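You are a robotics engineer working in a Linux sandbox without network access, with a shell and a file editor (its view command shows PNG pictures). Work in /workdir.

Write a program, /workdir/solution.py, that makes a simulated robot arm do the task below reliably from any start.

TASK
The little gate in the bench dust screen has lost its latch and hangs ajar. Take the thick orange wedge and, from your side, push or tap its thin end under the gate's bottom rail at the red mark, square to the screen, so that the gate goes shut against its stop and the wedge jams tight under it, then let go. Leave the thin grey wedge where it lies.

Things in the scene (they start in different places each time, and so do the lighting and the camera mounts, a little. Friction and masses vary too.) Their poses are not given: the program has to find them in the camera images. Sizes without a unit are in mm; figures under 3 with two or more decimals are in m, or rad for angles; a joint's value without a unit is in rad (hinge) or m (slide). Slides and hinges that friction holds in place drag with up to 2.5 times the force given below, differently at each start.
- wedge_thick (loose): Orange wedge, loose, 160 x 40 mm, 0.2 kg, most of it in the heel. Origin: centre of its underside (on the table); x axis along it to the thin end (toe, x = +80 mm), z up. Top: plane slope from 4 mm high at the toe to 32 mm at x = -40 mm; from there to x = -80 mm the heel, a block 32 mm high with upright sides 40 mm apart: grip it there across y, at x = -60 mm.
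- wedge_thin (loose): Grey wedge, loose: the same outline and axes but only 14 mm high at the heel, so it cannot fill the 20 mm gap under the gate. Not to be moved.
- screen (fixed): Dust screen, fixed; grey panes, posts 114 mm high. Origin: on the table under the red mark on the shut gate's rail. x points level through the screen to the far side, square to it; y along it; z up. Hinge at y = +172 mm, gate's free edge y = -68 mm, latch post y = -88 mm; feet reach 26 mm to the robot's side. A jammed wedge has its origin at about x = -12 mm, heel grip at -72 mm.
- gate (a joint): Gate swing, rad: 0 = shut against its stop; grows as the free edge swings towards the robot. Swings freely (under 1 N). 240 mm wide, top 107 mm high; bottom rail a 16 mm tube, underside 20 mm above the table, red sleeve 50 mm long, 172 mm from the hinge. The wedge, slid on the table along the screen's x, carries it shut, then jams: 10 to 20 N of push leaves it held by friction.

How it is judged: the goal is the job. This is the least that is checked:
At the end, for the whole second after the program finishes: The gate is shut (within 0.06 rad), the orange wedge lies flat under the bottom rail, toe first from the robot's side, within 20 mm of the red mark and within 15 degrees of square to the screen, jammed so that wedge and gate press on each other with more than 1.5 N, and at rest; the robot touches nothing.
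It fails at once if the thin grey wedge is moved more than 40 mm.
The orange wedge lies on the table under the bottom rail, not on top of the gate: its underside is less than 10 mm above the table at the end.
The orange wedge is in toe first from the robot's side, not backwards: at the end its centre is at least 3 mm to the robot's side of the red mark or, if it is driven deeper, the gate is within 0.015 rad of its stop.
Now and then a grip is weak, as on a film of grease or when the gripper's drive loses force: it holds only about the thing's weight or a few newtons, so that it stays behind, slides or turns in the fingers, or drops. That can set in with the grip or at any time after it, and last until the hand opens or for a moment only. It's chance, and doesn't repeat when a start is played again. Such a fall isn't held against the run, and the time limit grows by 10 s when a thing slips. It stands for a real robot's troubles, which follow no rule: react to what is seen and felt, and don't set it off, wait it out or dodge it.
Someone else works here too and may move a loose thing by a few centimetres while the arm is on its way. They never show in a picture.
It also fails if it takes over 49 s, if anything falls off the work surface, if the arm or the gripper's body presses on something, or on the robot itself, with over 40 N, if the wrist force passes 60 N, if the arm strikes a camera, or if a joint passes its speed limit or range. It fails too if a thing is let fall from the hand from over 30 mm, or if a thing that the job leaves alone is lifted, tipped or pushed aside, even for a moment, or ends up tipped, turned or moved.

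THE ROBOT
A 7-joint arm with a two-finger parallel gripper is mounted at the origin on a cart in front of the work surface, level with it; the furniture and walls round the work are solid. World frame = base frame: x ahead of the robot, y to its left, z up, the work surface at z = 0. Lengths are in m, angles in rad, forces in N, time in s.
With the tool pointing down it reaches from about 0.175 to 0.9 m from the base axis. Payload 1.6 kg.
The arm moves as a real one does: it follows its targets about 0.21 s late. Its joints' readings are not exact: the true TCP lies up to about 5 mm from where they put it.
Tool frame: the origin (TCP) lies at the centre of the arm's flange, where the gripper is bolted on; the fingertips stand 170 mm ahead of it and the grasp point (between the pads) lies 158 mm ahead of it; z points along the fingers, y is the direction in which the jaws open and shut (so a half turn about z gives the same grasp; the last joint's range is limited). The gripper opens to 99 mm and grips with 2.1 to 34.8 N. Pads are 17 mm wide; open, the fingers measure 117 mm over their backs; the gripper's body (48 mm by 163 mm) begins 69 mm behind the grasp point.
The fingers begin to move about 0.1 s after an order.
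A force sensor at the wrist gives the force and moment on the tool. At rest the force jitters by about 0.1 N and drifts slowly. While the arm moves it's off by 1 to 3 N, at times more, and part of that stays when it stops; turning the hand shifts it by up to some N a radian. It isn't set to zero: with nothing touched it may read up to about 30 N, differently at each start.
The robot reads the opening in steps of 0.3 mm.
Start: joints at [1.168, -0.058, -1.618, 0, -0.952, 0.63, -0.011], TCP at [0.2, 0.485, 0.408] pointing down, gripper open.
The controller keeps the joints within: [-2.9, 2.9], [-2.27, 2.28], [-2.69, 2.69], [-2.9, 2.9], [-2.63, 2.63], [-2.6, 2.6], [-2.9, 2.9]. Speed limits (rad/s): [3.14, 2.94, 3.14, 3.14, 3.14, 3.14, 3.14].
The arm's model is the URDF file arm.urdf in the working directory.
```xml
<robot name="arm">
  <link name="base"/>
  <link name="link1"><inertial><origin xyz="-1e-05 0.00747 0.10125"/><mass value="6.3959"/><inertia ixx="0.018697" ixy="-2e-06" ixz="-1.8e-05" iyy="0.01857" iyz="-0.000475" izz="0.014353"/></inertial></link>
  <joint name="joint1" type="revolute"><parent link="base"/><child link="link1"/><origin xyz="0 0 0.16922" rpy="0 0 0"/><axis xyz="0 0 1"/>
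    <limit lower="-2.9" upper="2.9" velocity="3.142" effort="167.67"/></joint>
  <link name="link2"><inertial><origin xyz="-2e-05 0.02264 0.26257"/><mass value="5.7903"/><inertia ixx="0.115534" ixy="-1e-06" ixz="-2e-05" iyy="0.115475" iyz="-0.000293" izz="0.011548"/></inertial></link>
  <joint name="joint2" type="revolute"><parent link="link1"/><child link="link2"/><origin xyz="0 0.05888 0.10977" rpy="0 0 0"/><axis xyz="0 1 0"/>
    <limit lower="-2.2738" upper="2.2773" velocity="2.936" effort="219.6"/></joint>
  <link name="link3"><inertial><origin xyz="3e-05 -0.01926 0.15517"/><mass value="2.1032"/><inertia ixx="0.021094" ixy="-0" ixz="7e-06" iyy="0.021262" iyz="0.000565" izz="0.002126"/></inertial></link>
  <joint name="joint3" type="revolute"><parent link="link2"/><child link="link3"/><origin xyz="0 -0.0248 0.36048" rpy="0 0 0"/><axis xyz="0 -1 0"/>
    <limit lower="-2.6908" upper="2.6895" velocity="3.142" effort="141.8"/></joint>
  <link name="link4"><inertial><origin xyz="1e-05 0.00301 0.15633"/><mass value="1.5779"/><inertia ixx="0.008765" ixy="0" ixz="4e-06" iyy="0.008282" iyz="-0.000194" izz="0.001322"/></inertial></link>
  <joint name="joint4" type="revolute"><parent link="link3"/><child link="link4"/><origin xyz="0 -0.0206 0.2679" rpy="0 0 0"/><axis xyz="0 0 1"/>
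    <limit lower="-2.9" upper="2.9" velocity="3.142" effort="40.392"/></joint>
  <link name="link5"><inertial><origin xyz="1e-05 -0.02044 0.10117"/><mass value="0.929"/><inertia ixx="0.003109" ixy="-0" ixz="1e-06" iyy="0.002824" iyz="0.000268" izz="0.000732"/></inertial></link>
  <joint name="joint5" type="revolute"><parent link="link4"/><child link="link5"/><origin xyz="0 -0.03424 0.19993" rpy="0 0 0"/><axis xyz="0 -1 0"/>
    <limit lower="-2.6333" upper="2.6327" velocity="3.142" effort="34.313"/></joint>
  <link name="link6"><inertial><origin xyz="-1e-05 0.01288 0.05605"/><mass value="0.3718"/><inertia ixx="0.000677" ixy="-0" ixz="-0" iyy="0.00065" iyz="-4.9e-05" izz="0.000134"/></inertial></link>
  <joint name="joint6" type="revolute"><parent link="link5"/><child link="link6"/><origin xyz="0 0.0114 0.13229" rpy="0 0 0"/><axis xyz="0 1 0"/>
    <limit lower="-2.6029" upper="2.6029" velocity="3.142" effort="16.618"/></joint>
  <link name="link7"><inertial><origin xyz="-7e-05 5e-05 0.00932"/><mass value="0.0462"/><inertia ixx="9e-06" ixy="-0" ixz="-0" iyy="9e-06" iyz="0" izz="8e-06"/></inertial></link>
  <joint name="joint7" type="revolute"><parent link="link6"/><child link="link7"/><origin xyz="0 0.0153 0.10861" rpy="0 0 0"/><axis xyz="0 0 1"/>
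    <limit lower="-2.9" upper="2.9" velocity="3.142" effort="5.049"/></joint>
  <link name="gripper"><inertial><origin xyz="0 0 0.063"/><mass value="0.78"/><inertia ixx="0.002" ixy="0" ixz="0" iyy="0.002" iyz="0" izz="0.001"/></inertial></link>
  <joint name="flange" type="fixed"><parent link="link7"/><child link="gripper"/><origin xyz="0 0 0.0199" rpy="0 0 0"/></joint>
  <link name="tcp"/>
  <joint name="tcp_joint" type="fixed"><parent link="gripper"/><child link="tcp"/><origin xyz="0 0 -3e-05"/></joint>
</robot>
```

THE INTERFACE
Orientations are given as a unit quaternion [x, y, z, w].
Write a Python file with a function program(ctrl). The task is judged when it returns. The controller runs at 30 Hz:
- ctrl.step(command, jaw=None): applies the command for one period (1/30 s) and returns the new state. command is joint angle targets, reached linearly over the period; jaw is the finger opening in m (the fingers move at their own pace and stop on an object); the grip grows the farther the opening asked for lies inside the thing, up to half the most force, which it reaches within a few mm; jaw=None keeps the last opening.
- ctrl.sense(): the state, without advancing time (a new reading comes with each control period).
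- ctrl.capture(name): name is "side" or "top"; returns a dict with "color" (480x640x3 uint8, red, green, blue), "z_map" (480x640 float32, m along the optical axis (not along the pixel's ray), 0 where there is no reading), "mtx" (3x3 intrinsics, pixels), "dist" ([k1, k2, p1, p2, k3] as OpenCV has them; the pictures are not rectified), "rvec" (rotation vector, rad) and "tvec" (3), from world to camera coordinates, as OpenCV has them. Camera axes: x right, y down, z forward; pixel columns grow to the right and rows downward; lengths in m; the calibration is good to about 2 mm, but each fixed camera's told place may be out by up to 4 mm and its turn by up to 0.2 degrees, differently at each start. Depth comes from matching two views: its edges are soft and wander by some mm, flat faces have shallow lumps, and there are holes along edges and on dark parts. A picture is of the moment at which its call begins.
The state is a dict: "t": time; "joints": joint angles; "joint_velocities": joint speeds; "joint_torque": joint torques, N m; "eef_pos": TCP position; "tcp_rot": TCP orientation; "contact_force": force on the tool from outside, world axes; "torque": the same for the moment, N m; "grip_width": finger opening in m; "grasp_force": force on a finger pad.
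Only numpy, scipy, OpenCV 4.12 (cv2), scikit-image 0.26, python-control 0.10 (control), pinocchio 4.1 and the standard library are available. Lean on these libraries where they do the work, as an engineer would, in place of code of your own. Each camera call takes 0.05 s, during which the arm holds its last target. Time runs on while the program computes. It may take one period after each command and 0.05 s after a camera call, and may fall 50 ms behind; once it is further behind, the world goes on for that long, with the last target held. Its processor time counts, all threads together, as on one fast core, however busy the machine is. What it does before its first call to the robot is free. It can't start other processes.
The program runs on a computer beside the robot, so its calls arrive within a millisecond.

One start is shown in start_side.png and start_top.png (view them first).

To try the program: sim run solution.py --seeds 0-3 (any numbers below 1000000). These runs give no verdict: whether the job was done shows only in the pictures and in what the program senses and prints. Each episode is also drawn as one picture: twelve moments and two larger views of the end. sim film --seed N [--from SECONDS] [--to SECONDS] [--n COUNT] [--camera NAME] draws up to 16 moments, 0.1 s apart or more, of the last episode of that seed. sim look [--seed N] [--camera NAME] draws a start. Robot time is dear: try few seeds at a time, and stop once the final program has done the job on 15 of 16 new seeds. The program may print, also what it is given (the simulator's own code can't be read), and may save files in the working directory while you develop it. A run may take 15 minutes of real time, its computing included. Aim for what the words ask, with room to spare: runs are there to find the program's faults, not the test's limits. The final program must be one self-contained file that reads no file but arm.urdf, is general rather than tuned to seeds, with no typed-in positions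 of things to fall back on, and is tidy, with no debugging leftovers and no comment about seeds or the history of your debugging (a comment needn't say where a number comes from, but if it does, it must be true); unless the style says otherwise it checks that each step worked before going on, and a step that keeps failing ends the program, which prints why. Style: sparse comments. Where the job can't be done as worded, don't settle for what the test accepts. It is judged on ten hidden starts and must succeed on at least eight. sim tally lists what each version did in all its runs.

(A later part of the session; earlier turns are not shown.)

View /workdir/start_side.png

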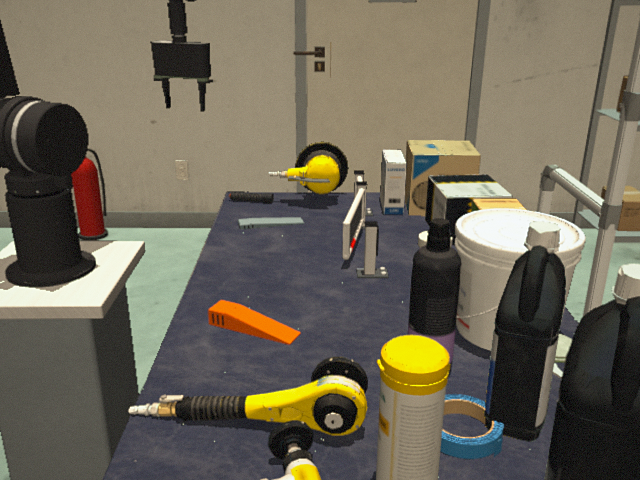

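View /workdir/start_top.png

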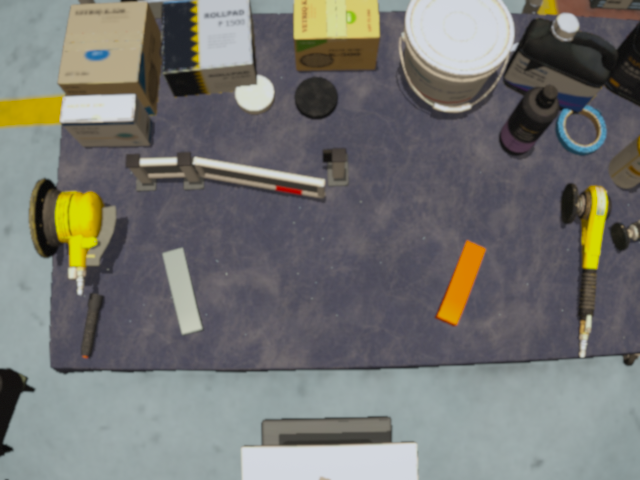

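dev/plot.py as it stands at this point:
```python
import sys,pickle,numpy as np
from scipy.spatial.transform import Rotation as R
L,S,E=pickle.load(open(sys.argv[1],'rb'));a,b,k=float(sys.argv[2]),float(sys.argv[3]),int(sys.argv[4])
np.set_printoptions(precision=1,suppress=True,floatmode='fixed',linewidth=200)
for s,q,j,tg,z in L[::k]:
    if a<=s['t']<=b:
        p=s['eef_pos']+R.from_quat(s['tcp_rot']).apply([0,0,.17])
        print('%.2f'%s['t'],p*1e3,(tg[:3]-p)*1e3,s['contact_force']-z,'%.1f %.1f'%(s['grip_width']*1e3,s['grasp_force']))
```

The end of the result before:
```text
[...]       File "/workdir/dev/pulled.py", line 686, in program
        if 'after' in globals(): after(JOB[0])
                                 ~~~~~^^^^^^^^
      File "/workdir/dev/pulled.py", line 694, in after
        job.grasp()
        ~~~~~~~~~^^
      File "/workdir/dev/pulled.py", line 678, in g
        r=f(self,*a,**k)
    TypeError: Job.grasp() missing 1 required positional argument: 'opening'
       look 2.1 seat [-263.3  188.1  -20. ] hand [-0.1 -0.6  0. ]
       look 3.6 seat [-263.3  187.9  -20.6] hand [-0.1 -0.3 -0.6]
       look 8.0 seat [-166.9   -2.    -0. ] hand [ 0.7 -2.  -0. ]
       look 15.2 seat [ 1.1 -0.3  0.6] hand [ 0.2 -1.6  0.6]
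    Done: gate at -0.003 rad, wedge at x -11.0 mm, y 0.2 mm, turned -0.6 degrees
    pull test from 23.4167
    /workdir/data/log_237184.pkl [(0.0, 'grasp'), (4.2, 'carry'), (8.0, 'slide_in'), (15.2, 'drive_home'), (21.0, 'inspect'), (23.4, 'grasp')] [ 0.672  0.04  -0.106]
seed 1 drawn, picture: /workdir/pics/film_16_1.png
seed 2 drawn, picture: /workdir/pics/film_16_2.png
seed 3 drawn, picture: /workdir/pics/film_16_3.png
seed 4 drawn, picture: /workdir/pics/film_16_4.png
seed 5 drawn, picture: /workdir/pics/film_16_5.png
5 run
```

```bash
cd /workdir; python3 dev/plot.py data/log_367259.pkl 8.5 20 4; echo; python3 dev/plot.py data/log_237184.pkl 7.5 15.5 4; sim film --seed 1 --from 10.5 --to 12.5 --n 4 --camera side
```

```text
8.62 [454.8  44.0  11.6] [ 0.0  0.1 -1.5] [-0.1  0.0 -0.1] 39.9 17.3
8.76 [454.8  44.0  10.5] [ 0.0  0.1 -1.5] [-0.1  0.1 -0.1] 39.9 17.3
8.89 [454.7  44.0   9.4] [ 0.0  0.1 -1.5] [-0.2  0.1  0.2] 39.9 17.3
9.12 [454.8  44.0   9.0] [ 0.0 -0.0  0.0] [-2.4 -0.0  9.6] 39.9 17.3
9.26 [454.8  44.0   9.0] [ 1.0 -0.2  0.1] [-0.7 -0.0  0.7] 39.9 17.3
9.39 [454.8  44.0   9.1] [ 3.7 -0.9  0.1] [-2.0 -0.3 -0.1] 39.9 17.3
9.53 [455.9  43.9   9.0] [ 7.0 -1.7  0.1] [-2.2  0.4 -0.4] 39.9 17.3
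9.66 [460.5  43.1   9.0] [ 8.2 -2.2  0.1] [-1.1  0.6 -1.6] 39.9 17.3
9.79 [465.9  41.7   9.0] [ 9.8 -2.4  0.1] [-1.6  0.3 -1.3] 39.9 17.3
9.93 [472.6  40.2   9.0] [11.2 -2.7 -0.0] [-2.0  0.8 -0.7] 39.9 17.3
10.06 [480.3  38.4   9.0] [12.4 -2.9 -0.1] [-2.6  0.8 -1.3] 39.9 17.3
10.19 [488.9  36.5   9.0] [13.4 -3.2 -0.1] [-2.1  1.5 -0.9] 39.9 17.3
10.32 [498.2  34.4   9.0] [14.1 -3.3 -0.1] [-2.1  0.8 -1.9] 39.9 17.3
10.46 [508.4  32.2   9.0] [14.2 -3.5 -0.2] [-1.7  0.6 -1.9] 39.9 17.3
10.59 [518.2  30.0   8.9] [14.8 -3.5 -0.2] [-2.7  0.7 -1.3] 39.9 17.3
10.72 [528.3  27.7   8.9] [14.9 -3.5 -0.2] [-3.9  0.8  0.3] 39.9 17.3
10.86 [538.6  25.3   8.9] [14.6 -3.4 -0.2] [-3.8  1.5  2.0] 39.9 17.3
10.99 [548.6  23.0   8.9] [14.0 -3.2 -0.2] [-3.5  2.1  1.9] 39.9 17.3
11.12 [558.3  20.8   8.8] [13.0 -3.0 -0.0] [-3.5  1.3  2.0] 39.9 17.3
11.26 [564.3  18.9   8.8] [14.8 -2.8  0.3] [-8.1  1.1  4.7] 39.9 17.3
11.39 [573.3  16.9   8.8] [12.6 -2.3  0.5] [-7.0  1.0  2.6] 39.9 17.3
11.53 [581.0  15.1   8.8] [10.4 -1.8  0.6] [-4.9  0.3 -0.1] 39.9 17.3
11.66 [587.2  13.8   8.8] [ 8.2 -1.3  0.6] [-4.0  0.7 -0.3] 39.9 17.3
11.79 [591.9  12.7   8.8] [ 5.8 -0.7  0.6] [-4.0  0.2  0.0] 39.9 17.3
11.93 [595.1  12.0   8.8] [ 3.4 -0.2  0.6] [-4.5  0.0  0.5] 39.9 17.3
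12.06 [596.6  11.6   8.7] [ 2.7 -0.1  0.7] [-3.9  0.1 -1.3] 39.9 17.3
12.19 [598.2  11.3   8.7] [2.3 0.0 0.6] [-2.4  0.0 -3.4] 39.9 17.3
12.32 [599.9  11.1   8.8] [ 2.1 -0.1  0.3] [-1.0 -0.3 -5.2] 39.9 17.3
12.46 [601.6  10.9   8.8] [ 2.2 -0.2  0.0] [-0.5 -0.6 -6.6] 39.9 17.3
12.59 [603.3  10.6   8.7] [ 2.3 -0.3 -0.3] [-1.4  0.1 -5.1] 39.9 17.3
12.72 [604.7  10.4   8.8] [ 2.5 -0.4 -0.6] [-2.8  0.5 -2.4] 39.9 17.3
12.86 [606.0  10.1   8.7] [ 2.4 -0.4 -0.6] [-4.3  0.7  0.1] 39.9 17.3
12.99 [607.1   9.8   8.7] [ 2.0 -0.3 -0.6] [-4.6  0.7  1.0] 39.9 17.3
13.12 [607.8   9.7   8.7] [ 2.1 -0.4 -0.5] [-5.9  1.2  2.1] 39.9 17.3
13.26 [607.8   9.7   8.7] [ 2.6 -0.5 -0.4] [-7.5  1.8  3.3] 39.9 17.3
13.39 [607.8   9.7   8.7] [-0.0 -0.0 -0.0] [-7.8  1.9  3.3] 39.9 17.3
13.53 [610.7   9.7   9.1] [-2.9  0.1 -0.4] [ 1.9  0.1 -4.0] 48.8 0.0
13.66 [610.2   9.7   9.1] [-2.4  0.0 -0.4] [ 1.2  0.3 -4.0] 72.5 0.0
13.79 [609.3   9.7   9.0] [-1.5  0.0 -0.4] [ 1.4 -0.0 -4.3] 74.9 0.0
14.03 [608.0   9.7   8.7] [-3.4  0.7  0.0] [-0.1  0.1  0.2] 74.9 0.0
14.16 [605.2   9.8   8.2] [-12.1   3.0   0.6] [ 0.8  0.2 -0.0] 74.9 0.0
14.29 [596.5  11.5   8.3] [-18.2   4.4   0.6] [-0.2 -0.3 -0.7] 74.9 0.0
14.43 [583.8  14.6   9.0] [-18.3   4.1  -0.0] [ 0.5 -0.7  0.6] 74.9 0.0
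14.56 [571.4  17.4   9.7] [-11.3   2.3  -0.7] [ 0.2 -0.5  0.6] 74.9 0.0
14.69 [563.8  19.1  10.1] [-3.8  0.6 -1.1] [-0.5  0.2 -0.1] 74.9 0.0
14.82 [561.5  19.6   9.5] [-1.5  0.2 -0.5] [ 0.2 -0.3  0.1] 74.9 0.0
14.96 [560.5  19.7   8.7] [-0.5  0.1  0.3] [ 0.0 -0.2  0.0] 74.9 0.0
15.09 [560.1  19.7   8.6] [-0.1  0.1  0.4] [ 0.0 -0.5 -0.1] 74.9 0.0
15.22 [560.1  19.7   8.8] [-0.0  0.0  0.2] [ 0.1 -0.2 -0.0] 50.0 0.0
15.36 [560.1  19.7   9.0] [-0.0  0.0  0.0] [ 0.2 -0.3 -0.1] 17.8 0.0
15.49 [560.1  19.8   9.0] [ 0.0 -0.0  0.0] [ 0.2 -0.1  0.1] 12.3 0.0
15.62 [560.1  19.8   9.0] [ 1.4 -0.3  0.0] [-0.1  0.0 -0.1] 12.0 0.0
15.76 [560.8  19.8   9.1] [ 5.2 -1.2 -0.1] [-0.1  0.1 -0.1] 12.0 0.0
15.89 [564.6  19.5   9.4] [ 5.8 -1.9 -0.4] [-0.1 -0.2  0.2] 12.0 0.0
16.02 [568.6  18.4   9.0] [ 3.6 -1.2  0.0] [-0.4 -0.1 -0.4] 12.0 0.0
16.16 [571.0  17.6   8.6] [ 3.0 -0.8  0.4] [-0.3  0.2 -0.0] 12.0 0.0
16.29 [573.0  17.1   8.9] [ 2.8 -0.6  0.1] [-0.8 -0.2 -0.2] 12.0 0.0
16.43 [575.0  16.7   9.1] [ 2.6 -0.6 -0.1] [-0.4  0.1  0.2] 12.0 0.0
16.56 [576.8  16.2   9.0] [ 2.6 -0.5 -0.1] [-0.2 -0.1 -0.0] 12.0 0.0
16.69 [578.5  15.9   9.0] [ 2.7 -0.5  0.0] [0.0 0.0 0.2] 12.0 0.0
16.82 [580.4  15.5   9.0] [ 2.7 -0.6  0.0] [-0.4  0.2  0.3] 12.0 0.0
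16.96 [582.2  15.1   9.0] [ 2.6 -0.6 -0.0] [-0.4  0.1  0.4] 12.0 0.0
17.09 [583.1  14.8   8.8] [ 3.5 -0.6  0.2] [-3.5  2.3  3.4] 12.0 1.8
17.23 [583.2  14.8   8.9] [ 4.6 -0.9  0.4] [-7.5  3.4  7.0] 12.0 3.9
17.36 [583.1  14.8   8.8] [ 5.5 -1.0  0.8] [-9.8  4.4  8.5] 12.0 5.1
17.49 [583.2  14.7   8.9] [ 6.0 -1.1  1.1] [-10.5   4.9   8.0] 12.0 5.7
17.62 [583.2  14.7   8.9] [ 6.5 -1.2  1.6] [-11.1   5.0   6.9] 12.0 5.9
17.76 [583.3  14.7   9.0] [ 6.9 -1.3  1.8] [-11.1   5.4   5.8] 12.0 6.0
17.89 [583.3  14.6   9.0] [ 7.4 -1.3  2.1] [-11.4   5.7   4.6] 12.0 6.1
18.02 [583.3  14.6   9.1] [ 7.8 -1.4  2.3] [-11.7   5.7   3.9] 12.0 6.2
18.16 [583.3  14.6   9.1] [ 8.2 -1.4  2.5] [-12.0   6.1   3.2] 12.0 6.4
18.29 [583.3  14.6   9.1] [ 8.7 -1.5  2.7] [-12.6   6.1   3.0] 12.0 6.7
18.43 [583.4  14.5   9.1] [ 9.1 -1.6  2.8] [-12.8   6.3   2.9] 12.0 6.9
18.56 [583.4  14.5   9.1] [ 9.5 -1.7  3.0] [-13.6   6.4   3.0] 12.0 7.2
18.69 [583.4  14.5   9.1] [10.0 -1.7  3.1] [-14.1   6.1   2.9] 12.0 7.5
18.82 [583.4  14.5   9.1] [10.4 -1.9  3.2] [-14.7   6.8   2.8] 12.0 7.8
18.96 [583.4  14.5   9.2] [10.7 -1.9  3.3] [-15.3   7.0   2.9] 12.0 8.2
19.09 [583.4  14.5   9.1] [10.7 -1.9  3.3] [-15.8   7.1   3.2] 12.0 8.2
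19.23 [583.5  14.5   9.2] [10.5 -1.8  3.3] [-15.7   7.1   3.1] 12.0 8.4
19.36 [583.4  14.5   9.1] [ 7.6 -1.2  3.0] [-15.5   7.2   2.7] 12.0 8.2
19.49 [583.4  14.4   9.1] [1.9 0.0 2.5] [-10.7   6.8   0.8] 12.0 5.9
19.62 [583.3  14.4   9.3] [-5.3  1.6  1.5] [-2.6  2.2 -2.3] 12.0 1.5
19.76 [581.9  14.5  10.9] [-11.3   3.0  -0.9] [-0.2  0.2 -0.5] 12.0 0.0
19.89 [574.8  16.2  11.0] [-10.4   2.6  -1.6] [0.2 0.1 0.4] 12.0 0.0

7.59 [433.8  65.6  11.6] [ 0.0  0.0 -1.5] [-0.1 -0.3 -0.1] 39.9 17.4
7.72 [433.8  65.5  10.5] [-0.0  0.0 -1.5] [-0.2 -0.3 -0.3] 39.9 17.4
7.86 [433.8  65.5   9.5] [ 0.0  0.0 -1.5] [-0.2 -0.2 -0.2] 39.9 17.4
8.09 [433.8  65.5   9.0] [-0.0  0.0  0.0] [-2.7 -0.7  9.8] 39.9 17.4
8.22 [433.8  65.5   9.0] [ 0.9 -0.0  0.1] [-0.7  0.0  0.7] 39.9 17.4
8.36 [433.8  65.5   9.0] [ 3.5 -0.3  0.1] [-2.0  0.9  0.1] 39.9 17.4
8.49 [433.8  65.5   9.0] [ 7.7 -0.7  0.2] [-7.0  1.8  5.9] 39.9 17.4
8.62 [436.8  65.1   9.0] [10.3 -0.8  0.4] [-6.1  1.4  4.5] 39.9 17.4
8.76 [443.2  64.8   9.1] [10.7 -1.1  0.5] [ 0.4  0.5 -3.8] 39.9 17.4
8.89 [451.0  64.2   9.1] [10.7 -1.2  0.2] [ 1.7  0.6 -6.4] 39.9 17.4
9.03 [458.2  63.4   9.0] [12.2 -1.2 -0.1] [ 0.3  0.9 -5.3] 39.9 17.4
9.16 [465.7  62.6   9.0] [14.1 -1.3 -0.3] [-2.7  1.0 -0.1] 39.9 17.4
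9.29 [474.9  61.7   9.0] [14.9 -1.4 -0.3] [-2.4  0.4 -1.3] 39.9 17.4
9.43 [484.6  60.8   8.9] [15.5 -1.4 -0.2] [-4.0  1.2  0.7] 39.9 17.4
9.56 [494.9  59.9   9.0] [15.7 -1.5 -0.2] [-3.1  0.7  0.5] 39.9 17.4
9.69 [506.0  58.9   8.9] [15.1 -1.5 -0.1] [-1.7  0.7 -0.7] 39.9 17.4
9.82 [516.0  57.9   8.9] [15.5 -1.4 -0.1] [-4.7  0.8  1.7] 39.9 17.4
9.96 [527.3  57.0   8.9] [14.2 -1.4 -0.1] [-2.4  1.2 -1.4] 39.9 17.4
10.09 [536.5  56.0   8.9] [14.6 -1.3 -0.1] [-1.5  0.8 -2.3] 39.9 17.4
10.22 [544.1  55.0   8.7] [15.9 -1.2  0.0] [-10.4   1.7   7.7] 39.9 17.4
10.36 [551.7  54.0   8.6] [16.4 -0.9  0.6] [-10.7   0.2   6.4] 39.9 17.4
10.49 [560.3  53.1   8.6] [14.8 -0.6  0.9] [-9.0  0.1  3.6] 39.9 17.4
10.62 [568.7  52.2   8.6] [12.3 -0.3  1.0] [-6.4 -0.6  0.1] 39.9 17.4
10.76 [575.2  51.5   8.6] [10.3 -0.0  1.0] [-5.7 -0.6 -0.5] 39.9 17.4
10.89 [580.5  51.0   8.6] [8.1 0.2 1.0] [-6.3 -1.4 -0.6] 39.9 17.4
11.03 [584.2  50.6   8.6] [5.8 0.4 1.0] [-6.1 -0.8  0.1] 39.9 17.4
11.16 [586.3  50.4   8.6] [4.1 0.6 1.0] [-5.7 -1.0 -0.6] 39.9 17.4
11.29 [587.6  50.3   8.6] [3.5 0.6 1.0] [-5.3 -0.9 -1.7] 39.9 17.4
11.43 [588.4  50.2   8.6] [3.4 0.6 0.8] [-5.4 -0.9 -1.3] 39.9 17.4
11.56 [589.2  50.1   8.6] [3.4 0.6 0.8] [-5.8 -0.9 -0.7] 39.9 17.4
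11.69 [589.7  50.1   8.6] [3.3 0.6 0.7] [-6.4 -1.0  0.5] 39.9 17.4
11.82 [590.3  50.1   8.6] [3.3 0.6 0.7] [-6.7 -1.0  0.3] 39.9 17.4
11.96 [590.9  50.0   8.6] [3.2 0.6 0.8] [-6.5 -0.8 -0.1] 39.9 17.4
12.09 [591.4  50.0   8.6] [3.1 0.6 0.8] [-6.1 -0.7 -0.1] 39.9 17.4
12.22 [591.9  49.9   8.6] [3.1 0.6 0.8] [-6.0 -0.7 -0.0] 39.9 17.4
12.36 [592.4  49.9   8.6] [3.2 0.6 0.8] [-6.3 -0.8 -0.3] 39.9 17.4
12.49 [592.9  49.8   8.5] [3.2 0.6 0.8] [-6.3 -0.7 -0.0] 39.9 17.4
12.62 [593.4  49.8   8.5] [3.2 0.6 0.8] [-6.3 -0.9  0.1] 39.9 17.4
12.76 [593.9  49.7   8.6] [3.2 0.6 0.8] [-6.2 -0.6  0.1] 39.9 17.4
12.89 [594.4  49.6   8.5] [3.2 0.6 0.8] [-6.3 -0.6 -0.0] 39.9 17.4
13.03 [594.9  49.6   8.5] [3.2 0.6 0.8] [-6.5 -0.4 -0.1] 39.9 17.4
13.16 [595.4  49.6   8.6] [3.2 0.5 0.8] [-6.3 -0.4 -0.3] 39.9 17.4
13.29 [595.9  49.5   8.6] [3.2 0.6 0.8] [-6.4 -0.5 -0.1] 39.9 17.4
13.43 [596.4  49.5   8.6] [3.2 0.5 0.7] [-6.3 -0.6 -0.0] 39.9 17.4
13.56 [596.9  49.4   8.6] [3.2 0.5 0.7] [-6.5 -0.4  0.2] 39.9 17.4
13.69 [597.4  49.4   8.6] [3.2 0.5 0.7] [-6.5 -0.4 -0.1] 39.9 17.4
13.82 [597.9  49.4   8.5] [3.2 0.5 0.8] [-6.3 -0.1 -0.2] 39.9 17.4
13.96 [598.4  49.3   8.5] [3.2 0.5 0.8] [-6.2 -0.1  0.2] 39.9 17.4
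14.09 [598.9  49.3   8.6] [3.2 0.5 0.8] [-6.5 -0.3  0.2] 39.9 17.4
14.22 [599.4  49.3   8.6] [3.2 0.4 0.8] [-6.3  0.2  0.2] 39.9 17.4
14.36 [599.9  49.2   8.6] [3.2 0.4 0.8] [-6.2  0.0  0.0] 39.9 17.4
14.49 [600.2  49.2   8.5] [3.3 0.4 0.8] [-6.9  0.5  0.8] 39.9 17.4
14.62 [600.2  49.1   8.5] [3.8 0.4 0.9] [-8.0  0.7  1.5] 39.9 17.4
14.76 [600.2  49.2   8.6] [-0.0  0.0 -0.0] [-7.7  1.1  2.5] 39.9 17.4
14.89 [603.4  49.3   8.9] [-3.2 -0.1 -0.4] [ 1.7  0.5 -3.8] 56.5 0.0
15.03 [602.4  49.2   8.9] [-2.2 -0.0 -0.3] [ 1.6  0.8 -3.8] 73.7 0.0
15.16 [601.5  49.1   8.7] [-1.3  0.1 -0.2] [ 1.5  0.6 -4.1] 74.9 0.0
15.45 [600.1  49.0   8.3] [-5.4  0.7  0.3] [ 0.4 -0.2 -0.2] 74.9 0.0
picture: /workdir/pics/part_0_1.png
```

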